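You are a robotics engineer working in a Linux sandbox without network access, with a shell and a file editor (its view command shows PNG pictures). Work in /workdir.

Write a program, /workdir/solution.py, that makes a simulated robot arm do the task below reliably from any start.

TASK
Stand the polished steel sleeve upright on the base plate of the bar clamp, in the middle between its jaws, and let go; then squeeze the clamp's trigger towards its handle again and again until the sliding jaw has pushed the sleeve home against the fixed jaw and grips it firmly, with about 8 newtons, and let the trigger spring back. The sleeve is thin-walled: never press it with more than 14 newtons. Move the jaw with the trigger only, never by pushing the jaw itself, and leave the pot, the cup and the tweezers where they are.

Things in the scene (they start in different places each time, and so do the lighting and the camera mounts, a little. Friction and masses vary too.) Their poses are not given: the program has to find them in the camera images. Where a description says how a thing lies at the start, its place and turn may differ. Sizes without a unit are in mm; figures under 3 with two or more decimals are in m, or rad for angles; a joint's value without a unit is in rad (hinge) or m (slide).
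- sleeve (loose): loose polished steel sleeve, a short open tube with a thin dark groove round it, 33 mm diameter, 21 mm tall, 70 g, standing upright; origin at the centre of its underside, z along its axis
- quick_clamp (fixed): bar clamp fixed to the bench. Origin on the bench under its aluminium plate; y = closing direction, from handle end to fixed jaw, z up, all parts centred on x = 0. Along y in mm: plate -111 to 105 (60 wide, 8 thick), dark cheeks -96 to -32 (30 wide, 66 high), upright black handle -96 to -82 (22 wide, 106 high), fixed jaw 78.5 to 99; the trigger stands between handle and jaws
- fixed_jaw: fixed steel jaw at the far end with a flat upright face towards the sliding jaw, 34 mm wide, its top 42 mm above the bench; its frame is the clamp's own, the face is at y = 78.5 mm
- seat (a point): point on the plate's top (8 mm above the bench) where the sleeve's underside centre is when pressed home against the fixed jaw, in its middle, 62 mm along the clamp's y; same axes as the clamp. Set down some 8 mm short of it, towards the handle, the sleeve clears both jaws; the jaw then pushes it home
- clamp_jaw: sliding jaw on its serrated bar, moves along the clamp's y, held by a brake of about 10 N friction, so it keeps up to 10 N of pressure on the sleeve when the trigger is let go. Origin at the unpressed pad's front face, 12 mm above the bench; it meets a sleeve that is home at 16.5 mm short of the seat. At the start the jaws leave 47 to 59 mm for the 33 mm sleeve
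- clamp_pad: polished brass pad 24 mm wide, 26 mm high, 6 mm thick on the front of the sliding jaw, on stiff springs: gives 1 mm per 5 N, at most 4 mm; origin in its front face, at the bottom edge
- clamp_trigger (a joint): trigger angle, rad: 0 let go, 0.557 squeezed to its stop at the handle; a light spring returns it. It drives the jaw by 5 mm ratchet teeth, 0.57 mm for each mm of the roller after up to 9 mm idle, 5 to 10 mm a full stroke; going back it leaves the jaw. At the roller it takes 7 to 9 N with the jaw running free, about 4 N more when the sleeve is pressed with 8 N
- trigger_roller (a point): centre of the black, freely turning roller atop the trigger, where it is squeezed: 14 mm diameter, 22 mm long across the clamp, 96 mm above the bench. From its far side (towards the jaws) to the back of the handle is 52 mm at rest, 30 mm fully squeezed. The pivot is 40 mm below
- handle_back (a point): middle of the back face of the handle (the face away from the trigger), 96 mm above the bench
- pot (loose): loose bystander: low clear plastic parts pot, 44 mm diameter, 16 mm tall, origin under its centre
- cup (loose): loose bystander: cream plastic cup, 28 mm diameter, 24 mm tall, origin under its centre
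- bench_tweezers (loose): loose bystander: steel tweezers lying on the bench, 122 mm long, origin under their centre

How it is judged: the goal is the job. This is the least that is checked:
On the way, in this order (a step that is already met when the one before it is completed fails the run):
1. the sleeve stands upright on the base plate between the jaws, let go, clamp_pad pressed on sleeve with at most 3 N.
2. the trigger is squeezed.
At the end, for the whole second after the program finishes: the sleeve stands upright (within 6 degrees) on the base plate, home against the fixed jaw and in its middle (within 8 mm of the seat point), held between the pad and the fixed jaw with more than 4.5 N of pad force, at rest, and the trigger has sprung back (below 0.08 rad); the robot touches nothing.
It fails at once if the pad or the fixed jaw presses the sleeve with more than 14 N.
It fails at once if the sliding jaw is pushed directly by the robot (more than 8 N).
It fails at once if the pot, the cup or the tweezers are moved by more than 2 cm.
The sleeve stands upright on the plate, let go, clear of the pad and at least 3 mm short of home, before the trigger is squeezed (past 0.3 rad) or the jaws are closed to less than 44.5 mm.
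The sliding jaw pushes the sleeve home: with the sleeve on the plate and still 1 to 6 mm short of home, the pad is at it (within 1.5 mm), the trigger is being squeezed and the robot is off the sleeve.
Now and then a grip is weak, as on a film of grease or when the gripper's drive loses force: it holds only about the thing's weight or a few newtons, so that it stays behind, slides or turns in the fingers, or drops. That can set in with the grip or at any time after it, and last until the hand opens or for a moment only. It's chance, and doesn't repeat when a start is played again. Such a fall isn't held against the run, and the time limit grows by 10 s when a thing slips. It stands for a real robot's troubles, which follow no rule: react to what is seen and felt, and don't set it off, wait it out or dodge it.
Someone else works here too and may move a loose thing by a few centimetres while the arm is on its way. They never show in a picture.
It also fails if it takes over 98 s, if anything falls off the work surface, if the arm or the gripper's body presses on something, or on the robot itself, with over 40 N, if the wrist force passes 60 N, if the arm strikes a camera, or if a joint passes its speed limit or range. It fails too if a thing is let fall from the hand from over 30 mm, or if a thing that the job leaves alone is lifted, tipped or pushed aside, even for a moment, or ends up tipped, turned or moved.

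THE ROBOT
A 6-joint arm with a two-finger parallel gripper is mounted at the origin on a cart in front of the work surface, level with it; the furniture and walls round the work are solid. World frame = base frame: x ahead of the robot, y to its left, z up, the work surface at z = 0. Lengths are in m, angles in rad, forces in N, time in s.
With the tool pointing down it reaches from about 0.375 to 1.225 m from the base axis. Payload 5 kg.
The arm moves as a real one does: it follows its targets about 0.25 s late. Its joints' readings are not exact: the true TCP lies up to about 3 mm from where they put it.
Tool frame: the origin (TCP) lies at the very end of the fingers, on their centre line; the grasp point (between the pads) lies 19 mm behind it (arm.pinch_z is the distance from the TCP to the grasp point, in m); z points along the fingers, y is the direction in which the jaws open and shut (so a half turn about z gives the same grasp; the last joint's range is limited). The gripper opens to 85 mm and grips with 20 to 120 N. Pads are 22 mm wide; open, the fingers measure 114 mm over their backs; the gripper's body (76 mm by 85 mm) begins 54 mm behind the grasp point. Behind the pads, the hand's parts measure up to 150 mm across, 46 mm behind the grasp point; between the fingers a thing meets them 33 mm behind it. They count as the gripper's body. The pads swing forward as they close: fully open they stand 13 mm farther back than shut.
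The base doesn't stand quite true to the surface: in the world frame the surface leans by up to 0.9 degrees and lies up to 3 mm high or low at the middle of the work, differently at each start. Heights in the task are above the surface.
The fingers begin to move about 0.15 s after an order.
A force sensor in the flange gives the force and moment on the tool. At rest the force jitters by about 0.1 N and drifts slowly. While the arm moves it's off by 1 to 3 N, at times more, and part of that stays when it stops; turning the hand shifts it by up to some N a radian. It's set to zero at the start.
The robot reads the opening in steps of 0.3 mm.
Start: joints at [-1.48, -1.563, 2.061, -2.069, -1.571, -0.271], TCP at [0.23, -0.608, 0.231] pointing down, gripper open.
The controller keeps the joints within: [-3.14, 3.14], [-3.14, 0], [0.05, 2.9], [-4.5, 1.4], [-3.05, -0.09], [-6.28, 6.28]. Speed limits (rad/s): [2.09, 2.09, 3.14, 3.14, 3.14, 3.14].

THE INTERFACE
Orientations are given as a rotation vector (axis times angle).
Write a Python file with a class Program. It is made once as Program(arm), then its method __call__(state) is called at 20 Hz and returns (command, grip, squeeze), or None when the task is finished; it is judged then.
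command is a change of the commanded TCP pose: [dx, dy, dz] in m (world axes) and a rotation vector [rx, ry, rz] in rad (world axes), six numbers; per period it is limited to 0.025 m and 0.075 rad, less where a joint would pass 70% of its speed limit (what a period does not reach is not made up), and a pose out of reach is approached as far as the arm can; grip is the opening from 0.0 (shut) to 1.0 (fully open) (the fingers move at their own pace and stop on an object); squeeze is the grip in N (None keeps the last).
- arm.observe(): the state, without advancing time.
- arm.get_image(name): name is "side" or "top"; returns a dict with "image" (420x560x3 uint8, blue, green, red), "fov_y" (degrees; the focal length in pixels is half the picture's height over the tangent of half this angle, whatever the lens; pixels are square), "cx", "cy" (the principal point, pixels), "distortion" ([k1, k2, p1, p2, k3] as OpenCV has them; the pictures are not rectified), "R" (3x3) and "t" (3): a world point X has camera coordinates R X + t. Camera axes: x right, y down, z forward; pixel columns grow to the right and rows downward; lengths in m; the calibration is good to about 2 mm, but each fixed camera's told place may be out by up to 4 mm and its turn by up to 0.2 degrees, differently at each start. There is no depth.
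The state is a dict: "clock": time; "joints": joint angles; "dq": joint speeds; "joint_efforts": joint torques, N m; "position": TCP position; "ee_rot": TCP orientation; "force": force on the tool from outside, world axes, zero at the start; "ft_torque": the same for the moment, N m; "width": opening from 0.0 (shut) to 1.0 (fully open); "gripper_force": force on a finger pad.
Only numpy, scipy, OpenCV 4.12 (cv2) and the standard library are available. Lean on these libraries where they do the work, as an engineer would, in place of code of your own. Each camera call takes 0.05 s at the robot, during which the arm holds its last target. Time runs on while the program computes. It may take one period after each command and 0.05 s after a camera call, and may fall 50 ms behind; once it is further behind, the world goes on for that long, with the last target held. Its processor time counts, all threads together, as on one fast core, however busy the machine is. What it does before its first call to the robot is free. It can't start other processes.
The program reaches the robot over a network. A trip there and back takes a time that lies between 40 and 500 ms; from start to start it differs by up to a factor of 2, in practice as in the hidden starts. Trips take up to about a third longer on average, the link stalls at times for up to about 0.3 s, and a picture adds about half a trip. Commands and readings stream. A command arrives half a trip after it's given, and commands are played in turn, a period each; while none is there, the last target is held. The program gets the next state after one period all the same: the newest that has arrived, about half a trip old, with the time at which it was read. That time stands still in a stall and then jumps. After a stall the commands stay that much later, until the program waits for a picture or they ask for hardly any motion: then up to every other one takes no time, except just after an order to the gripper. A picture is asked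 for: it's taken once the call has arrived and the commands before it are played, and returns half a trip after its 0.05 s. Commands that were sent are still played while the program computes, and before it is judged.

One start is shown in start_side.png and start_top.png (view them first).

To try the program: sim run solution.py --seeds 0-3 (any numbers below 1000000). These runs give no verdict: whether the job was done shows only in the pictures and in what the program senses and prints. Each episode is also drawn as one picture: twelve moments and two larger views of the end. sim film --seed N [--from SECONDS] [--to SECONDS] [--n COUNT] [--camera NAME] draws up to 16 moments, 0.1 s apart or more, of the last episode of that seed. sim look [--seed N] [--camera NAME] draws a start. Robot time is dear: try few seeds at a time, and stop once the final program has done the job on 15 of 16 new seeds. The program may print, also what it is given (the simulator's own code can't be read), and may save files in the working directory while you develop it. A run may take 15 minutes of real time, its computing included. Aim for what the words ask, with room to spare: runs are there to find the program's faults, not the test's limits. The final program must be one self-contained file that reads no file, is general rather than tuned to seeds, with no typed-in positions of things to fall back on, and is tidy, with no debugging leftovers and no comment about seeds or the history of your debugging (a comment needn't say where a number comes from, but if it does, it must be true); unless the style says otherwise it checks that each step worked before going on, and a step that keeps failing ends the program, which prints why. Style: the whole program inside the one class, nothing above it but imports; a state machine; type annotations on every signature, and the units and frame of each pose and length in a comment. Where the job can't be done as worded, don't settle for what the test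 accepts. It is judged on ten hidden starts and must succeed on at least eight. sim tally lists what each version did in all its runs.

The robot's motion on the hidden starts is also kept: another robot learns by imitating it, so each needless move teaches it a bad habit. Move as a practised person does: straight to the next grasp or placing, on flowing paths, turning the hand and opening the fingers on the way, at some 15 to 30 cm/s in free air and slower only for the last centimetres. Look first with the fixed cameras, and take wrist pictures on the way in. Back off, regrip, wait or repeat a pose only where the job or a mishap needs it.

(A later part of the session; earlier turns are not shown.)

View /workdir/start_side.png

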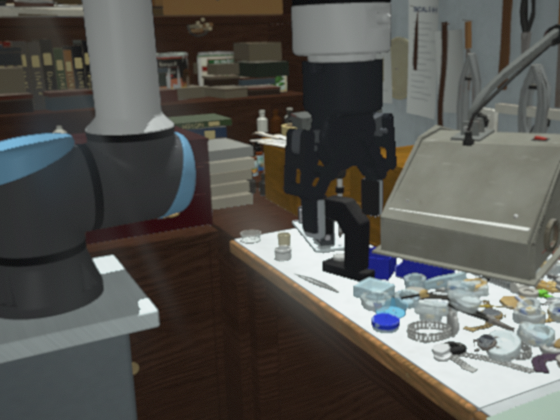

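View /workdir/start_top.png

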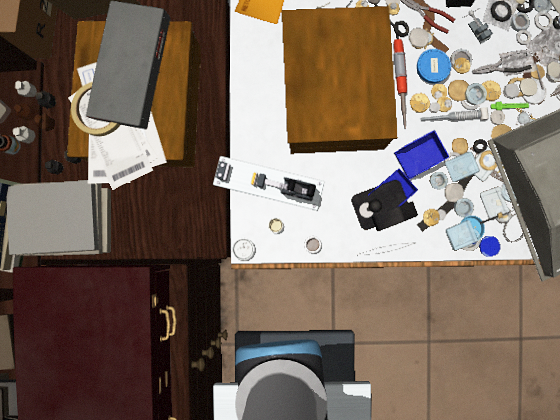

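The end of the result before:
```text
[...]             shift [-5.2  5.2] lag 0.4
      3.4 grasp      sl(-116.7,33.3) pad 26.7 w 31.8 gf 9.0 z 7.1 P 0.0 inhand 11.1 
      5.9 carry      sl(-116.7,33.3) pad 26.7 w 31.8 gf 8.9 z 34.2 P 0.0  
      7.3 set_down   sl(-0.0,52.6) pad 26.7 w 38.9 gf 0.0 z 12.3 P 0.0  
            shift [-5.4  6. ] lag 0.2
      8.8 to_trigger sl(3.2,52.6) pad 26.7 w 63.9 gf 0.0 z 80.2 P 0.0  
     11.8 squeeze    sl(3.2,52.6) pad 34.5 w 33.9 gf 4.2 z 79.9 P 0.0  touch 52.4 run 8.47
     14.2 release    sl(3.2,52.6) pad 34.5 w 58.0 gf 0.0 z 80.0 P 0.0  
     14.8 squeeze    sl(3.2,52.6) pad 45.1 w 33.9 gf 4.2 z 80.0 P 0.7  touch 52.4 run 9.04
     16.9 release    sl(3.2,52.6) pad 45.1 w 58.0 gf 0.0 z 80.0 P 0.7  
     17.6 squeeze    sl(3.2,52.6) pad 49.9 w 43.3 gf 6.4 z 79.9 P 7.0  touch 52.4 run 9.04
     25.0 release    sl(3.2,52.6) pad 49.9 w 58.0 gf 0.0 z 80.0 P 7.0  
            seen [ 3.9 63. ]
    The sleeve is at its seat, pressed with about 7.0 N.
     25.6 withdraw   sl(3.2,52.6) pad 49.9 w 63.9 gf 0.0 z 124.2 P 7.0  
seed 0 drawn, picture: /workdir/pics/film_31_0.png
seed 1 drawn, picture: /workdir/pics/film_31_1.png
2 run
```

```bash
cd /workdir/dev; cat > lg.py <<'E'
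import pickle,sys,numpy as np
log,pics=pickle.load(open(f'/workdir/data/log_{sys.argv[1]}.pkl','rb'))
a,b=float(sys.argv[2]),float(sys.argv[3]); k=int(sys.argv[4]) if len(sys.argv)>4 else 1
for l in [l for l in log if a<=l['clock']<=b][::k]:
    print('%-8s %.2f op %.1f w %.1f spc %.1f sp %.1f 2gf %.2f P %.1f pad %.1f'%(l['name'][:8],l['clock'],l['op']*1e3,l['width']*85,l['spc']*1e3,l['span']*1e3,2*l['gripper_force'],l['P'],l['pad']*1e3),np.round(l['force'],1),np.round(l['position']*1e3,1),'zc %.1f'%(l['pose'][2]*1e3))
E
python3 lg.py 0 11 14 1; echo; python3 lg.py 1 11.8 22 2; echo;  python3 lg.py 1 2.6 3.8; python3 lg.py 1 7 9 2
```

```text
to_trigg 11.01 op 64.0 w 63.9 spc 0.0 sp 58.0 2gf 0.00 P 0.0 pad 26.0 [-7.1 -2.6 -0.3] [556.1 -17.2  81.4] zc 80.0

squeeze  11.85 op 60.5 w 63.9 spc 55.8 sp 58.7 2gf 0.00 P 0.0 pad 26.7 [2.1 4.2 0.3] [518.3 -20.8  80.2] zc 80.0
squeeze  11.95 op 58.3 w 63.9 spc 53.6 sp 58.7 2gf 0.00 P 0.0 pad 26.7 [2.  4.1 0.1] [518.3 -20.8  80.1] zc 80.0
squeeze  12.05 op 56.1 w 62.8 spc 51.4 sp 58.2 2gf 0.00 P 0.0 pad 26.7 [2.2 4.1 0. ] [518.4 -20.7  80. ] zc 80.0
squeeze  12.15 op 53.9 w 60.1 spc 49.2 sp 56.6 2gf 0.00 P 0.0 pad 26.7 [ 2.2  4.3 -0.1] [518.5 -21.   80. ] zc 80.0
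squeeze  12.25 op 51.7 w 57.7 spc 47.0 sp 54.8 2gf 0.00 P 0.0 pad 26.7 [2.2 4.6 0.1] [518.4 -21.6  80. ] zc 80.0
squeeze  12.35 op 49.5 w 55.7 spc 44.8 sp 52.9 2gf 0.00 P 0.0 pad 26.7 [2.3 4.2 0.1] [518.3 -22.5  80. ] zc 80.0
squeeze  12.45 op 47.3 w 53.3 spc 42.6 sp 50.9 2gf 2.76 P 0.0 pad 26.7 [3.  8.3 0.7] [518.1 -23.3  80. ] zc 80.0
squeeze  12.55 op 45.1 w 51.3 spc 40.4 sp 48.8 2gf 2.79 P 0.0 pad 26.7 [3.1 8.7 0.8] [517.9 -24.4  80. ] zc 80.0
squeeze  12.65 op 42.9 w 49.2 spc 38.2 sp 46.7 2gf 2.82 P 0.0 pad 26.7 [2.9 9.2 0.9] [517.7 -25.4  80. ] zc 80.0
squeeze  12.75 op 40.7 w 46.8 spc 36.0 sp 44.6 2gf 9.50 P 0.0 pad 27.2 [ 4.3 15.   0.8] [517.5 -26.3  80. ] zc 80.0
squeeze  12.85 op 38.5 w 44.8 spc 33.8 sp 42.6 2gf 9.06 P 0.0 pad 28.4 [ 4.8 14.7  0.5] [517.3 -27.3  80. ] zc 80.0
squeeze  12.95 op 36.3 w 42.4 spc 32.1 sp 40.4 2gf 9.12 P 0.0 pad 29.6 [ 4.8 14.7  0.7] [517.1 -28.3  80. ] zc 80.0
squeeze  13.05 op 34.6 w 40.4 spc 31.6 sp 38.3 2gf 9.22 P 0.0 pad 30.8 [ 4.7 14.5  0.6] [516.9 -29.4  79.9] zc 80.0
squeeze  13.15 op 34.1 w 38.0 spc 31.5 sp 36.0 2gf 9.34 P 0.0 pad 32.1 [ 4.8 14.6  0.5] [516.7 -30.4  79.9] zc 80.0
squeeze  13.25 op 34.0 w 35.9 spc 31.5 sp 34.1 2gf 9.46 P 0.0 pad 33.2 [ 5.2 14.9  0.2] [516.5 -31.3  80. ] zc 80.0
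squeeze  13.35 op 34.0 w 34.5 spc 31.4 sp 32.8 2gf 8.64 P 0.0 pad 33.9 [ 5.  13.4  0.2] [516.4 -31.8  79.9] zc 80.0
squeeze  13.45 op 33.9 w 34.2 spc 31.4 sp 32.4 2gf 8.47 P 0.0 pad 34.2 [ 4.9 12.7  0.3] [516.4 -32.1  80. ] zc 80.0
squeeze  13.55 op 33.9 w 34.2 spc 31.4 sp 32.2 2gf 8.43 P 0.0 pad 34.3 [ 5.  13.   0.2] [516.3 -32.3  79.9] zc 80.0
squeeze  13.65 op 33.9 w 34.2 spc 31.4 sp 32.1 2gf 8.42 P 0.0 pad 34.3 [ 5.1 13.   0.2] [516.3 -32.4  80. ] zc 80.0
squeeze  13.75 op 33.9 w 33.9 spc 31.4 sp 31.9 2gf 8.42 P 0.0 pad 34.5 [ 4.9 13.   0.2] [516.3 -32.4  80. ] zc 80.0
squeeze  13.85 op 33.9 w 33.9 spc 31.4 sp 31.9 2gf 8.42 P 0.0 pad 34.5 [ 4.9 13.  -0. ] [516.3 -32.4  79.9] zc 80.0
squeeze  13.95 op 33.9 w 33.9 spc 31.4 sp 31.9 2gf 8.42 P 0.0 pad 34.5 [ 4.9 13.   0.1] [516.3 -32.4  79.9] zc 80.0
squeeze  14.05 op 33.9 w 33.9 spc 31.4 sp 31.9 2gf 8.42 P 0.0 pad 34.5 [ 5.1 13.1  0. ] [516.3 -32.5  79.9] zc 80.0
release  14.15 op 36.9 w 33.9 spc 34.4 sp 31.8 2gf 8.42 P 0.0 pad 34.5 [ 5. 13.  0.] [516.3 -32.5  79.9] zc 80.0
release  14.25 op 42.9 w 33.9 spc 40.4 sp 31.9 2gf 8.42 P 0.0 pad 34.5 [ 4.9 13.1  0.1] [516.3 -32.4  80. ] zc 80.0
release  14.35 op 48.9 w 33.9 spc 46.4 sp 32.1 2gf 7.42 P 0.0 pad 34.5 [ 4.5 11.8  0.4] [516.4 -32.3  80. ] zc 80.0
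release  14.45 op 54.9 w 37.4 spc 52.4 sp 34.6 2gf 0.52 P 0.0 pad 34.5 [ 1.5  4.6 -0.1] [516.5 -31.5  80. ] zc 80.0
release  14.55 op 57.9 w 43.3 spc 55.4 sp 39.4 2gf 0.23 P 0.0 pad 34.5 [ 1.7  4.4 -0.2] [516.9 -29.7  80. ] zc 80.0
release  14.65 op 57.9 w 49.5 spc 55.4 sp 44.9 2gf 0.11 P 0.0 pad 34.5 [1.9 4.  0.2] [517.3 -27.3  80. ] zc 80.0
release  14.75 op 57.9 w 55.4 spc 55.4 sp 50.4 2gf 0.22 P 0.0 pad 34.5 [ 2.3  3.9 -0.2] [517.8 -24.8  80. ] zc 80.0
squeeze  14.85 op 57.9 w 58.0 spc 54.3 sp 53.5 2gf 0.00 P 0.0 pad 34.5 [2.  4.6 0.4] [518.2 -23.1  80. ] zc 80.0
squeeze  14.95 op 56.8 w 58.0 spc 52.1 sp 54.5 2gf 0.00 P 0.0 pad 34.5 [1.7 4.4 0. ] [518.4 -22.1  80. ] zc 80.0
squeeze  15.05 op 54.6 w 58.0 spc 49.9 sp 55.0 2gf 0.00 P 0.0 pad 34.5 [ 1.7  4.5 -0. ] [518.4 -21.7  80. ] zc 80.0
squeeze  15.15 op 52.4 w 58.0 spc 47.7 sp 54.8 2gf 0.00 P 0.0 pad 34.5 [ 1.7  4.1 -0.1] [518.4 -21.8  80. ] zc 80.0
squeeze  15.25 op 50.2 w 56.3 spc 45.5 sp 53.3 2gf 0.00 P 0.0 pad 34.5 [ 1.9  4.5 -0.5] [518.3 -22.4  80. ] zc 80.0
squeeze  15.35 op 48.0 w 54.2 spc 43.3 sp 51.5 2gf 2.61 P 0.0 pad 34.5 [ 3.2  8.1 -0.1] [518.2 -23.1  80. ] zc 80.0
squeeze  15.45 op 45.8 w 52.1 spc 41.1 sp 49.5 2gf 4.68 P 0.0 pad 35.0 [3.5 9.5 0.1] [518.  -24.1  80. ] zc 80.0
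squeeze  15.55 op 43.6 w 49.8 spc 38.9 sp 47.6 2gf 9.04 P 0.0 pad 36.1 [ 4.8 14.1 -0.1] [517.8 -24.8  80. ] zc 80.0
squeeze  15.65 op 41.4 w 47.7 spc 36.7 sp 45.6 2gf 9.04 P 0.0 pad 37.3 [ 4.6 14.  -0.3] [517.6 -25.8  79.9] zc 80.0
squeeze  15.75 op 39.2 w 45.4 spc 34.5 sp 43.3 2gf 9.13 P 0.0 pad 38.6 [ 4.5 14.7 -0.3] [517.4 -26.9  80. ] zc 80.0
squeeze  15.85 op 37.0 w 43.3 spc 32.9 sp 41.2 2gf 9.18 P 0.0 pad 39.8 [ 4.6 14.6  0. ] [517.2 -28.   80. ] zc 80.0
squeeze  15.95 op 35.4 w 41.0 spc 32.5 sp 38.9 2gf 9.26 P 0.0 pad 41.1 [ 4.6 14.4  0. ] [517. -29.  80.] zc 80.0
squeeze  16.05 op 35.0 w 38.9 spc 32.4 sp 36.8 2gf 9.36 P 0.0 pad 42.3 [ 4.5 14.5  0. ] [516.8 -30.1  80. ] zc 80.0
squeeze  16.15 op 34.9 w 36.8 spc 32.2 sp 34.9 2gf 9.43 P 0.7 pad 43.3 [ 5.  14.4  0. ] [516.6 -30.9  80. ] zc 80.0
squeeze  16.25 op 34.7 w 35.4 spc 31.6 sp 33.6 2gf 8.69 P 0.7 pad 44.1 [ 4.5 13.1 -0. ] [516.5 -31.4  80. ] zc 80.0
squeeze  16.35 op 34.1 w 35.1 spc 31.5 sp 33.2 2gf 8.50 P 0.7 pad 44.3 [ 4.5 12.7 -0. ] [516.5 -31.7  80. ] zc 80.0
squeeze  16.45 op 34.0 w 35.1 spc 31.5 sp 33.0 2gf 8.43 P 0.7 pad 44.5 [ 4.7 12.7 -0. ] [516.4 -32.   80. ] zc 80.0
squeeze  16.55 op 34.0 w 34.8 spc 31.4 sp 32.6 2gf 8.93 P 0.7 pad 44.7 [ 4.6 13.6  0. ] [516.4 -32.1  80. ] zc 80.0
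squeeze  16.65 op 33.9 w 34.2 spc 31.4 sp 32.2 2gf 8.60 P 0.7 pad 44.9 [ 4.6 13.   0.1] [516.4 -32.3  80. ] zc 80.0
squeeze  16.75 op 33.9 w 34.2 spc 31.4 sp 32.1 2gf 8.53 P 0.7 pad 45.0 [ 4.3 12.9  0.4] [516.3 -32.4  80. ] zc 80.0
squeeze  16.85 op 33.9 w 34.2 spc 31.4 sp 32.1 2gf 8.51 P 0.7 pad 45.0 [ 4.4 12.8  0.2] [516.3 -32.4  79.9] zc 80.0
release  16.95 op 36.9 w 33.9 spc 34.4 sp 31.8 2gf 8.49 P 0.7 pad 45.1 [ 4.3 12.6  0.1] [516.3 -32.5  80. ] zc 80.0
release  17.05 op 42.9 w 33.9 spc 40.4 sp 31.9 2gf 8.51 P 0.7 pad 45.1 [ 4.5 12.8  0.2] [516.3 -32.4  79.9] zc 80.0
release  17.15 op 48.9 w 33.9 spc 46.4 sp 32.0 2gf 7.52 P 0.7 pad 45.1 [ 4.3 11.9  0.3] [516.4 -32.3  80. ] zc 80.0
release  17.25 op 54.9 w 37.4 spc 52.4 sp 34.6 2gf 0.52 P 0.7 pad 45.1 [1.7 4.3 0. ] [516.5 -31.5  80. ] zc 80.0
release  17.35 op 57.9 w 43.3 spc 55.4 sp 39.4 2gf 0.23 P 0.7 pad 45.1 [ 2.   3.9 -0.8] [516.9 -29.7  80. ] zc 80.0
release  17.45 op 57.9 w 49.5 spc 55.4 sp 44.9 2gf 0.11 P 0.7 pad 45.1 [1.8 4.2 0.3] [517.3 -27.3  80. ] zc 80.0
release  17.55 op 57.9 w 55.4 spc 55.4 sp 50.4 2gf 0.22 P 0.7 pad 45.1 [ 1.9  4.3 -0.4] [517.9 -24.8  80. ] zc 80.0
squeeze  17.65 op 57.9 w 58.0 spc 54.3 sp 53.5 2gf 0.00 P 0.7 pad 45.1 [ 1.8  4.2 -0.1] [518.2 -23.1  80. ] zc 80.0
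squeeze  17.75 op 56.8 w 58.0 spc 52.1 sp 54.5 2gf 0.00 P 0.7 pad 45.1 [2.  4.6 0.1] [518.4 -22.1  80. ] zc 80.0
squeeze  17.85 op 54.6 w 58.0 spc 50.3 sp 55.0 2gf 0.00 P 0.7 pad 45.1 [2.2 4.9 0.2] [518.4 -21.7  80. ] zc 80.0
squeeze  17.95 op 52.8 w 58.0 spc 49.8 sp 54.8 2gf 0.00 P 0.7 pad 45.1 [1.9 4.9 0.1] [518.4 -21.9  80. ] zc 80.0
squeeze  18.05 op 52.3 w 56.3 spc 49.6 sp 53.4 2gf 0.00 P 0.7 pad 45.1 [2.  4.9 0. ] [518.3 -22.4  80. ] zc 80.0
squeeze  18.15 op 52.1 w 54.2 spc 48.5 sp 51.8 2gf 2.56 P 0.7 pad 45.1 [3.1 8.3 0. ] [518.2 -22.9  80. ] zc 80.0
squeeze  18.25 op 51.0 w 52.7 spc 47.3 sp 50.6 2gf 2.07 P 0.7 pad 45.1 [2.9 6.7 0.5] [518.1 -23.4  80. ] zc 80.0
squeeze  18.35 op 49.8 w 52.1 spc 46.4 sp 49.9 2gf 1.82 P 0.7 pad 45.1 [2.8 6.2 0.4] [518.1 -23.7  80. ] zc 80.0
squeeze  18.45 op 48.9 w 51.9 spc 46.1 sp 49.4 2gf 5.28 P 0.7 pad 45.3 [3.2 9.9 0.4] [518.  -24.1  80. ] zc 80.0
squeeze  18.55 op 48.6 w 50.7 spc 45.9 sp 48.6 2gf 8.63 P 0.7 pad 45.8 [ 4.4 13.4  0.5] [517.9 -24.3  80. ] zc 80.0
squeeze  18.65 op 48.4 w 49.8 spc 45.1 sp 47.7 2gf 8.35 P 0.7 pad 46.3 [ 4.6 12.9  0.2] [517.8 -24.8  79.9] zc 80.0
squeeze  18.75 op 47.6 w 48.9 spc 44.4 sp 47.0 2gf 8.14 P 0.7 pad 46.7 [ 4.6 12.3  0.4] [517.7 -25.   79.9] zc 80.0
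squeeze  18.85 op 46.9 w 48.6 spc 43.9 sp 46.5 2gf 7.83 P 0.7 pad 46.9 [ 4.8 12.1  0.4] [517.7 -25.3  80. ] zc 80.0
squeeze  18.95 op 46.4 w 48.3 spc 43.4 sp 46.1 2gf 8.31 P 0.7 pad 47.2 [ 4.9 12.6  0.1] [517.6 -25.6  79.9] zc 80.0
squeeze  19.05 op 45.9 w 47.4 spc 42.8 sp 45.4 2gf 8.33 P 0.7 pad 47.6 [ 4.8 12.7  0.1] [517.6 -25.9  80. ] zc 80.0
squeeze  19.15 op 45.3 w 46.8 spc 42.2 sp 44.8 2gf 8.72 P 0.7 pad 47.9 [ 4.8 12.6  0. ] [517.5 -26.1  79.9] zc 80.0
squeeze  19.25 op 44.7 w 46.3 spc 41.6 sp 44.2 2gf 9.18 P 0.7 pad 48.2 [ 5.1 13.   0.6] [517.5 -26.4  80. ] zc 80.0
squeeze  19.35 op 44.1 w 46.0 spc 41.3 sp 43.8 2gf 9.87 P 1.6 pad 48.5 [ 5.3 14.1  0.1] [517.5 -26.6  80. ] zc 80.0
squeeze  19.45 op 43.8 w 45.4 spc 41.3 sp 43.3 2gf 10.64 P 3.0 pad 48.8 [ 5.7 14.3  0.3] [517.4 -26.9  80. ] zc 80.0
squeeze  19.55 op 43.8 w 44.8 spc 41.2 sp 42.8 2gf 11.29 P 4.2 pad 49.1 [ 5.8 15.3  0.2] [517.4 -27.1  80. ] zc 80.0
squeeze  19.65 op 43.7 w 44.2 spc 41.1 sp 42.3 2gf 11.75 P 5.1 pad 49.3 [ 5.9 15.6  0.2] [517.3 -27.2  79.9] zc 80.0
squeeze  19.75 op 43.6 w 43.9 spc 40.9 sp 42.0 2gf 11.90 P 5.4 pad 49.5 [ 5.7 15.5  0.2] [517.3 -27.4  80. ] zc 80.0
squeeze  19.85 op 43.4 w 43.9 spc 40.8 sp 42.0 2gf 12.07 P 5.7 pad 49.5 [ 5.8 15.7  0.2] [517.3 -27.4  80. ] zc 80.0
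squeeze  19.95 op 43.3 w 43.9 spc 40.8 sp 41.9 2gf 12.23 P 6.0 pad 49.6 [ 5.8 15.9  0.2] [517.3 -27.5  80. ] zc 80.0
squeeze  20.05 op 43.3 w 43.6 spc 40.8 sp 41.7 2gf 12.47 P 6.5 pad 49.7 [ 5.8 16.2  0.2] [517.3 -27.6  80. ] zc 80.0
squeeze  20.15 op 43.3 w 43.6 spc 40.8 sp 41.7 2gf 12.50 P 6.6 pad 49.7 [ 5.8 16.   0. ] [517.2 -27.6  80. ] zc 80.0
squeeze  20.25 op 43.3 w 43.6 spc 40.8 sp 41.6 2gf 12.53 P 6.6 pad 49.7 [ 6.  16.1  0.2] [517.3 -27.6  79.9] zc 80.0
squeeze  20.35 op 43.3 w 43.3 spc 40.7 sp 41.5 2gf 12.60 P 6.7 pad 49.8 [ 6.1 16.1  0.1] [517.2 -27.6  80. ] zc 80.0
squeeze  20.45 op 43.2 w 43.3 spc 40.7 sp 41.5 2gf 12.59 P 6.7 pad 49.8 [ 6.  16.3 -0. ] [517.3 -27.7  80. ] zc 80.0
squeeze  20.55 op 43.2 w 43.3 spc 40.7 sp 41.5 2gf 12.60 P 6.7 pad 49.8 [ 6.  16.2 -0. ] [517.2 -27.7  79.9] zc 80.0
squeeze  20.65 op 43.2 w 43.3 spc 40.7 sp 41.4 2gf 12.63 P 6.8 pad 49.8 [ 6.  16.2 -0. ] [517.2 -27.7  79.9] zc 80.0
squeeze  20.75 op 43.2 w 43.3 spc 40.7 sp 41.4 2gf 12.72 P 6.9 pad 49.8 [ 6.  16.2  0.1] [517.2 -27.7  80. ] zc 80.0
squeeze  20.85 op 43.2 w 43.3 spc 40.7 sp 41.4 2gf 12.75 P 7.0 pad 49.9 [ 5.9 16.2  0.2] [517.2 -27.7  80. ] zc 80.0
squeeze  20.95 op 43.2 w 43.3 spc 40.7 sp 41.4 2gf 12.75 P 7.0 pad 49.9 [ 6.  16.1  0.1] [517.2 -27.7  79.9] zc 80.0
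squeeze  21.05 op 43.2 w 43.3 spc 40.7 sp 41.4 2gf 12.76 P 7.0 pad 49.9 [ 6.  16.2  0.2] [517.2 -27.7  79.9] zc 80.0
squeeze  21.15 op 43.2 w 43.3 spc 40.7 sp 41.4 2gf 12.76 P 7.0 pad 49.9 [ 6.  16.2  0. ] [517.2 -27.7  79.9] zc 80.0
squeeze  21.25 op 43.2 w 43.3 spc 40.7 sp 41.4 2gf 12.76 P 7.0 pad 49.9 [ 6.2 16.3  0.2] [517.2 -27.7  79.9] zc 80.0
squeeze  21.35 op 43.2 w 43.3 spc 40.7 sp 41.4 2gf 12.77 P 7.0 pad 49.9 [ 5.9 16.3  0.1] [517.2 -27.7  79.9] zc 80.0
squeeze  21.45 op 43.2 w 43.3 spc 40.7 sp 41.4 2gf 12.76 P 7.0 pad 49.9 [ 6.  16.3  0.2] [517.2 -27.7  79.9] zc 80.0
squeeze  21.55 op 43.2 w 43.3 spc 40.7 sp 41.4 2gf 12.77 P 7.0 pad 49.9 [ 6.  16.4  0.3] [517.2 -27.7  79.9] zc 80.0
squeeze  21.65 op 43.2 w 43.3 spc 40.7 sp 41.5 2gf 12.77 P 7.0 pad 49.9 [ 5.9 16.4  0.2] [517.2 -27.7  79.9] zc 80.0
squeeze  21.75 op 43.2 w 43.3 spc 40.7 sp 41.4 2gf 12.77 P 7.0 pad 49.9 [ 6.  16.3  0.3] [517.2 -27.7  79.9] zc 80.0
squeeze  21.85 op 43.2 w 43.3 spc 40.7 sp 41.4 2gf 12.77 P 7.0 pad 49.9 [ 6.  16.3  0.2] [517.2 -27.7  80. ] zc 80.0
squeeze  21.95 op 43.2 w 43.3 spc 40.7 sp 41.4 2gf 12.77 P 7.0 pad 49.9 [ 6.1 16.2  0.1] [517.2 -27.7  79.9] zc 80.0

look     2.64 op 54.0 w 53.9 spc 0.0 sp -149.4 2gf 0.00 P 0.0 pad 26.7 [-1.3 -0.7  0.7] [ 357.1 -191.2  154.5] zc 138.3
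look     2.69 op 54.0 w 53.9 spc 0.0 sp -136.3 2gf 0.00 P 0.0 pad 26.7 [-2.  -1.4  0.8] [ 360.9 -178.5  152.1] zc 136.9
look     2.74 op 54.0 w 53.9 spc 0.0 sp -123.1 2gf 0.00 P 0.0 pad 26.7 [-2.5 -1.7  1.7] [ 364.7 -165.8  149.9] zc 135.7
look     2.79 op 54.0 w 53.9 spc 0.0 sp -109.7 2gf 0.00 P 0.0 pad 26.7 [-2.4 -0.7  1.1] [ 368.3 -152.9  147.6] zc 134.5
look     2.84 op 54.0 w 53.9 spc 0.0 sp -96.4 2gf 0.00 P 0.0 pad 26.7 [-1.7 -1.4  0.1] [ 371.8 -140.   145.5] zc 133.4
look     2.89 op 54.0 w 53.9 spc 0.0 sp -82.9 2gf 0.00 P 0.0 pad 26.7 [-2.8 -0.4  0.2] [ 375.2 -127.   143.5] zc 132.4
look     2.94 op 54.0 w 53.9 spc 0.0 sp -69.4 2gf 0.00 P 0.0 pad 26.7 [-3.1 -1.4  0.6] [ 378.4 -113.8  141.7] zc 131.6
look     2.99 op 54.0 w 53.9 spc 0.0 sp -55.8 2gf 0.00 P 0.0 pad 26.7 [-3.  -1.2 -0.4] [ 381.4 -100.6  139.9] zc 131.0
look     3.04 op 54.0 w 53.9 spc 0.0 sp -42.4 2gf 0.00 P 0.0 pad 26.7 [-2.4 -1.5 -0.6] [384.3 -87.4 138.5] zc 130.6
look     3.09 op 54.0 w 53.9 spc 0.0 sp -29.2 2gf 0.00 P 0.0 pad 26.7 [-2.6 -0.4 -1.6] [386.8 -74.5 137. ] zc 130.3
look     3.14 op 54.0 w 53.9 spc 0.0 sp -16.8 2gf 0.00 P 0.0 pad 26.7 [-2.2 -0.2  0.2] [389.2 -62.3 135.8] zc 130.3
grasp    3.19 op 54.0 w 53.9 spc 0.0 sp 17.6 2gf 0.00 P 0.0 pad 26.7 [-1.7 -0.6 -1.1] [391.2 -51.  134.6] zc 129.8
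grasp    3.42 op 54.0 w 53.9 spc 0.0 sp 22.3 2gf 0.00 P 0.0 pad 26.7 [-1.6  0.3  0.1] [396.4 -16.8 131.3] zc 128.5
grasp    3.48 op 54.0 w 53.9 spc 0.0 sp 25.6 2gf 0.00 P 0.0 pad 26.7 [-1.8 -0.3  0.1] [396.9 -13.5 131. ] zc 126.3
grasp    3.52 op 54.0 w 53.9 spc 0.0 sp 28.1 2gf 0.00 P 0.0 pad 26.7 [-2.6 -0.2 -0.3] [397.2 -11.1 130.7] zc 123.2
grasp    3.58 op 54.0 w 53.9 spc 0.0 sp 29.9 2gf 0.00 P 0.0 pad 26.7 [-2.  -0.7 -0.3] [397.4  -9.2 130.5] zc 119.2
grasp    3.62 op 54.0 w 53.9 spc 0.0 sp 31.6 2gf 0.00 P 0.0 pad 26.7 [-2.  -1.2 -0.6] [397.7  -7.6 130.2] zc 114.3
grasp    3.67 op 54.0 w 53.9 spc 0.0 sp 33.4 2gf 0.00 P 0.0 pad 26.7 [-2.7 -1.3 -0.2] [398.1  -5.8 129.6] zc 108.5
grasp    3.73 op 54.0 w 53.9 spc 0.0 sp 35.8 2gf 0.00 P 0.0 pad 26.7 [-2.  -1.  -0.4] [398.6  -3.4 128.6] zc 102.2
grasp    3.77 op 54.0 w 53.9 spc 0.0 sp 39.1 2gf 0.00 P 0.0 pad 26.7 [-2.5 -0.9  0.1] [ 3.994e+02 -2.000e-01  1.271e+02] zc 95.8
carry    7.01 op 31.5 w 31.8 spc 0.0 sp 170.4 2gf 17.79 P 0.0 pad 26.7 [-2.4 -1.  -0.6] [513.7 111.1  43.4] zc 28.1
carry    7.10 op 31.5 w 31.8 spc 0.0 sp 172.6 2gf 17.79 P 0.0 pad 26.7 [-2.3 -0.4 -0.1] [526.6 110.7  40.9] zc 23.3
carry    7.21 op 31.5 w 31.8 spc 0.0 sp 174.1 2gf 17.78 P 0.0 pad 26.7 [-2.5 -1.  -0.9] [535.7 110.5  36.5] zc 20.0
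set_down 7.31 op 31.5 w 31.8 spc 0.0 sp 174.9 2gf 17.78 P 0.0 pad 26.7 [-2.7 -1.  -0.2] [540.  110.4  31.9] zc 20.0
set_down 7.41 op 31.5 w 31.8 spc 0.0 sp 175.2 2gf 17.78 P 0.0 pad 26.7 [-2.6 -1.2 -0.4] [542.1 110.4  27.3] zc 20.0
set_down 7.51 op 31.5 w 31.8 spc 0.0 sp 175.4 2gf 17.78 P 0.0 pad 26.7 [-2.8 -1.  -0.4] [543.  110.4  23.8] zc 19.8
set_down 7.61 op 31.5 w 31.8 spc 0.0 sp 175.5 2gf 17.78 P 0.0 pad 26.7 [-2.6 -0.5 -0.8] [543.5 110.3  21.9] zc 18.6
set_down 7.71 op 31.5 w 31.8 spc 0.0 sp 175.6 2gf 17.78 P 0.0 pad 26.7 [-2.1 -0.6 -0.4] [543.8 110.4  20.9] zc 17.4
set_down 7.81 op 31.5 w 31.8 spc 0.0 sp 175.6 2gf 17.78 P 0.0 pad 26.7 [-2.1 -0.6 -0.1] [543.9 110.4  20.1] zc 16.2
set_down 7.91 op 31.5 w 31.8 spc 0.0 sp 175.6 2gf 17.78 P 0.0 pad 26.7 [-2.1 -0.9 -0.3] [544.  110.4  19.3] zc 15.3
set_down 8.01 op 31.5 w 31.8 spc 0.0 sp 175.6 2gf 17.78 P 0.0 pad 26.7 [-2.2 -0.8 -0.1] [544.  110.4  18.2] zc 14.2
set_down 8.11 op 31.5 w 31.8 spc 0.0 sp 175.6 2gf 17.78 P 0.0 pad 26.7 [-2.1 -0.8 -0.1] [544.  110.4  17.1] zc 13.1
set_down 8.21 op 31.5 w 31.8 spc 0.0 sp 175.6 2gf 17.78 P 0.0 pad 26.7 [-2.2 -0.4 -0.5] [544.  110.4  16.1] zc 12.1
set_down 8.31 op 31.5 w 31.8 spc 0.0 sp 175.6 2gf 17.78 P 0.0 pad 26.7 [-2.6 -0.6 -0. ] [544.  110.4  15. ] zc 11.0
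set_down 8.41 op 31.5 w 31.8 spc 0.0 sp 175.6 2gf 17.78 P 0.0 pad 26.7 [-2.3 -0.7 -0.2] [544.  110.4  13.9] zc 11.0
set_down 8.51 op 48.0 w 31.8 spc 0.0 sp 175.6 2gf 19.24 P 0.0 pad 26.7 [-4.5 -0.4 12.2] [544.2 110.4  13.1] zc 12.6
set_down 8.61 op 48.0 w 31.8 spc 0.0 sp 175.6 2gf 20.35 P 0.0 pad 26.7 [-5.9  0.1 20.4] [544.9 110.3  12.7] zc 12.6
set_down 8.71 op 48.0 w 31.8 spc 0.0 sp 175.7 2gf 20.46 P 0.0 pad 26.7 [-5.7 -0.3 20.5] [545.1 110.3  12.6] zc 12.6
to_trigg 8.81 op 48.0 w 38.9 spc 0.0 sp 179.1 2gf 0.00 P 0.0 pad 26.7 [-2.7 -0.5  0.3] [544.4 110.3  12.3] zc 13.5
to_trigg 8.91 op 48.0 w 48.0 spc 0.0 sp 183.7 2gf 0.00 P 0.0 pad 26.7 [-2.7 -0.8  0.4] [544.1 110.4  12.3] zc 21.2
```

```bash
cd /workdir/dev; python3 - <<'E'
import pickle,numpy as np
for s in (0,1):
    log,pics=pickle.load(open(f'../data/log_{s}.pkl','rb')); print(len(log),[(p[0],round(p[2]['clock'],2)) for p in pics])
E
python3 lg.py 1 4.6 6.2; python3 lg.py 0 4.2 5.5 2; python3 lg.py 0 7.4 8.6 2; sim film --seed 0 --from 10 --to 16 --n 4 --camera top; sim film --seed 0 --from 13 --to 14 --n 1 --camera side
```

```text
206 [('survey', 0.12), ('look', 3.05), ('grasp', 4.96), ('to_trigger', 11.25)]
513 [('survey', 0.13), ('look', 3.38), ('grasp', 5.31), ('to_trigger', 11.8), ('withdraw', 25.78)]
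grasp    4.62 op 54.0 w 53.9 spc 0.0 sp 152.9 2gf 0.00 P 0.0 pad 26.7 [-1.4 -0.8  0.2] [425.2 110.6  34.3] zc 7.0
grasp    4.67 op 32.4 w 53.9 spc 0.0 sp 153.9 2gf 0.00 P 0.0 pad 26.7 [-2.1 -1.2 -0.3] [425.3 111.6  29.5] zc 7.0
grasp    4.72 op 32.4 w 53.9 spc 0.0 sp 154.6 2gf 0.00 P 0.0 pad 26.7 [-2.1 -0.7  0.3] [425.4 112.4  25.2] zc 7.0
grasp    4.78 op 32.4 w 53.9 spc 0.0 sp 155.1 2gf 0.00 P 0.0 pad 26.7 [-2.2 -0.7  0.5] [425.4 112.9  21.1] zc 7.0
grasp    4.83 op 32.4 w 53.9 spc 0.0 sp 155.5 2gf 0.00 P 0.0 pad 26.7 [-2.1 -0.3 -0.1] [425.4 113.2  17.6] zc 7.0
grasp    4.88 op 32.4 w 53.9 spc 0.0 sp 155.7 2gf 0.00 P 0.0 pad 26.7 [-1.9 -0.8  0.4] [425.4 113.5  14.7] zc 7.0
grasp    4.92 op 32.4 w 53.3 spc 0.0 sp 155.6 2gf 0.00 P 0.0 pad 26.7 [-2.6 -0.8 -0.4] [425.3 113.6  12.5] zc 7.0
grasp    4.97 op 32.4 w 46.8 spc 0.0 sp 152.4 2gf 0.00 P 0.0 pad 26.7 [-2.4 -1.2  0.1] [425.3 113.8  10.9] zc 7.0
grasp    5.03 op 32.4 w 39.5 spc 0.0 sp 148.8 2gf 0.00 P 0.0 pad 26.7 [-2.3 -1.   0.1] [425.3 113.8   9.8] zc 7.0
grasp    5.08 op 32.4 w 33.0 spc 0.0 sp 145.6 2gf 2.13 P 0.0 pad 26.7 [-1.6 -0.8 -0.2] [425.3 113.9   8.9] zc 7.0
grasp    5.12 op 31.8 w 32.4 spc 0.0 sp 156.5 2gf 0.63 P 0.0 pad 26.7 [-2.1 -0.7  1.2] [425.3 113.9   8.3] zc 7.0
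grasp    5.36 op 31.8 w 32.4 spc 0.0 sp 156.5 2gf 0.95 P 0.0 pad 26.7 [-2.4 -0.4  1.5] [425.3 114.    7.3] zc 7.0
grasp    5.41 op 31.8 w 32.4 spc 0.0 sp 156.5 2gf 0.95 P 0.0 pad 26.7 [-2.5 -0.6  1.5] [425.4 114.    7.2] zc 7.0
grasp    5.46 op 31.8 w 32.4 spc 0.0 sp 156.5 2gf 0.96 P 0.0 pad 26.7 [-2.5 -0.5  1.6] [425.3 114.    7.1] zc 7.0
grasp    5.51 op 31.8 w 32.4 spc 0.0 sp 156.5 2gf 0.96 P 0.0 pad 26.7 [-2.5 -0.5  1.7] [425.4 114.    7.1] zc 7.0
grasp    5.56 op 31.8 w 32.1 spc 0.0 sp 156.4 2gf 8.47 P 0.0 pad 26.7 [-2.4 -0.4  3.2] [425.4 114.    7.1] zc 7.0
grasp    5.61 op 31.5 w 31.8 spc 0.0 sp 156.3 2gf 11.89 P 0.0 pad 26.7 [-3.  -0.4  3.4] [425.4 114.    7.1] zc 7.0
grasp    5.66 op 31.5 w 31.8 spc 0.0 sp 156.3 2gf 11.95 P 0.0 pad 26.7 [-3.2 -0.3  3.6] [425.4 114.    7.1] zc 7.0
grasp    5.71 op 31.5 w 31.8 spc 0.0 sp 156.3 2gf 11.96 P 0.0 pad 26.7 [-3.1 -0.4  3.4] [425.4 114.    7.1] zc 7.0
grasp    5.76 op 31.5 w 31.8 spc 0.0 sp 156.3 2gf 11.96 P 0.0 pad 26.7 [-3.1 -0.3  3.5] [425.4 114.    7.1] zc 7.0
grasp    5.81 op 31.5 w 31.8 spc 0.0 sp 156.3 2gf 11.96 P 0.0 pad 26.7 [-3.2 -0.4  3.6] [425.4 114.    7.1] zc 7.0
grasp    5.86 op 31.5 w 31.8 spc 0.0 sp 156.3 2gf 14.90 P 0.0 pad 26.7 [-3.1 -0.4  4.1] [425.4 114.    7.1] zc 7.0
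carry    5.91 op 31.5 w 31.8 spc 0.0 sp 156.3 2gf 17.95 P 0.0 pad 26.7 [-3.2 -0.3  4.1] [425.4 114.    7.1] zc 8.0
carry    5.96 op 31.5 w 31.8 spc 0.0 sp 156.3 2gf 17.99 P 0.0 pad 26.7 [-3.1 -0.3  4.3] [425.4 114.    7.1] zc 10.8
carry    6.01 op 31.5 w 31.8 spc 0.0 sp 156.3 2gf 17.99 P 0.0 pad 26.7 [-3.2 -0.2  4.1] [425.4 114.    7.1] zc 15.6
carry    6.06 op 31.5 w 31.8 spc 0.0 sp 156.3 2gf 17.97 P 0.0 pad 26.7 [-3.2 -0.4  3.9] [425.4 114.    7.1] zc 22.2
carry    6.11 op 31.5 w 31.8 spc 0.0 sp 156.3 2gf 17.80 P 0.0 pad 26.7 [-2.4 -0.4  1.3] [425.4 114.    7.2] zc 29.8
carry    6.16 op 31.5 w 31.8 spc 0.0 sp 156.2 2gf 17.77 P 0.0 pad 26.7 [-2.4 -0.4 -0.9] [425.3 114.    7.6] zc 35.5
grasp    4.20 op 54.0 w 53.9 spc 0.0 sp 75.9 2gf 0.00 P 0.0 pad 26.0 [-2.3 -0.1  0.4] [485.3  21.5  50.4] zc 14.2
grasp    4.30 op 54.0 w 53.9 spc 0.0 sp 79.9 2gf 0.00 P 0.0 pad 26.0 [-2.6  0.  -0.3] [487.8  25.4  38.1] zc 8.0
grasp    4.40 op 32.4 w 53.9 spc 0.0 sp 81.9 2gf 0.00 P 0.0 pad 26.0 [-3.8  0.4 -0.2] [489.   27.3  28.3] zc 7.0
grasp    4.50 op 32.4 w 53.9 spc 0.0 sp 83.0 2gf 0.00 P 0.0 pad 26.0 [-3.  -0.  -0.2] [489.5  28.3  20.1] zc 7.0
grasp    4.60 op 32.4 w 53.9 spc 0.0 sp 83.4 2gf 0.30 P 0.0 pad 26.0 [-3.2  0.1  0.1] [489.7  28.8  14. ] zc 7.0
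grasp    4.70 op 32.4 w 44.5 spc 0.0 sp 79.0 2gf 0.34 P 0.0 pad 26.0 [-3.7 -0.3  0.4] [489.7  29.   10.5] zc 7.0
grasp    4.80 op 31.9 w 32.7 spc 0.0 sp 82.1 2gf 1.06 P 0.0 pad 26.0 [-3.9 -0.3  0.5] [489.8  29.1   8.7] zc 7.0
grasp    5.06 op 31.9 w 32.4 spc 0.0 sp 82.2 2gf 5.62 P 0.0 pad 26.0 [-4.8 -0.8  5.8] [490.1  29.1   7.5] zc 7.0
grasp    5.16 op 31.9 w 32.4 spc 0.0 sp 82.1 2gf 5.66 P 0.0 pad 26.0 [-5.2 -0.8  6.3] [490.1  29.    7.4] zc 7.0
carry    5.26 op 31.9 w 32.1 spc 0.0 sp 82.0 2gf 19.41 P 0.0 pad 26.0 [-5.9 -0.4  9.4] [490.1  29.1   7.3] zc 8.0
carry    5.36 op 31.9 w 32.1 spc 0.0 sp 82.0 2gf 19.47 P 0.0 pad 26.0 [-6.  -0.3  9.9] [490.2  29.1   7.3] zc 15.8
carry    5.46 op 31.9 w 32.1 spc 0.0 sp 82.1 2gf 18.88 P 0.0 pad 26.0 [-3.5 -0.9  2.2] [490.   29.1   7.4] zc 31.4
set_down 7.41 op 31.9 w 32.1 spc 0.0 sp 166.6 2gf 18.90 P 0.0 pad 26.0 [ 2.6 -1.2 -0.8] [567.4 106.8  21.8] zc 18.5
set_down 7.51 op 31.9 w 32.1 spc 0.0 sp 166.6 2gf 18.90 P 0.0 pad 26.0 [ 3.  -1.1 -1.1] [567.6 106.9  20.8] zc 17.3
set_down 7.61 op 31.9 w 32.1 spc 0.0 sp 166.7 2gf 18.90 P 0.0 pad 26.0 [ 3.2 -1.  -1. ] [567.6 106.9  20. ] zc 16.1
set_down 7.71 op 31.9 w 32.1 spc 0.0 sp 166.7 2gf 18.90 P 0.0 pad 26.0 [ 3.1 -0.8 -1. ] [567.6 106.9  19. ] zc 15.0
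set_down 7.81 op 31.9 w 32.1 spc 0.0 sp 166.7 2gf 18.90 P 0.0 pad 26.0 [ 3.4 -0.8 -1.2] [567.6 106.9  17.9] zc 13.9
set_down 7.91 op 31.9 w 32.1 spc 0.0 sp 166.7 2gf 18.90 P 0.0 pad 26.0 [ 3.2 -0.7 -0.7] [567.6 106.9  16.8] zc 12.8
set_down 8.01 op 48.0 w 32.1 spc 0.0 sp 166.7 2gf 20.74 P 0.0 pad 26.0 [ 0.2 -0.9 10.2] [567.7 106.9  15.7] zc 15.2
set_down 8.11 op 48.0 w 32.1 spc 0.0 sp 166.7 2gf 23.51 P 0.0 pad 26.0 [-2.6 -0.6 25.5] [568.4 106.8  15.3] zc 15.2
set_down 8.21 op 48.0 w 32.1 spc 0.0 sp 166.7 2gf 23.66 P 0.0 pad 26.0 [-2.3 -0.5 24.8] [568.8 106.8  15.1] zc 15.2
to_trigg 8.31 op 48.0 w 41.5 spc 0.0 sp 171.4 2gf 0.00 P 0.0 pad 26.0 [ 2.5 -1.1  0.3] [567.9 106.9  14.8] zc 16.2
to_trigg 8.41 op 48.0 w 48.0 spc 0.0 sp 174.6 2gf 0.00 P 0.0 pad 26.0 [ 2.7 -1.3  0.5] [567.7 106.9  14.8] zc 24.1
to_trigg 8.51 op 48.0 w 48.0 spc 0.0 sp 174.6 2gf 0.00 P 0.0 pad 26.0 [ 2.8 -0.8 -0. ] [567.6 106.9  15.2] zc 39.8
picture: /workdir/dev/pics/part_0_0.png
picture: /workdir/dev/pics/part_1_0.png
```

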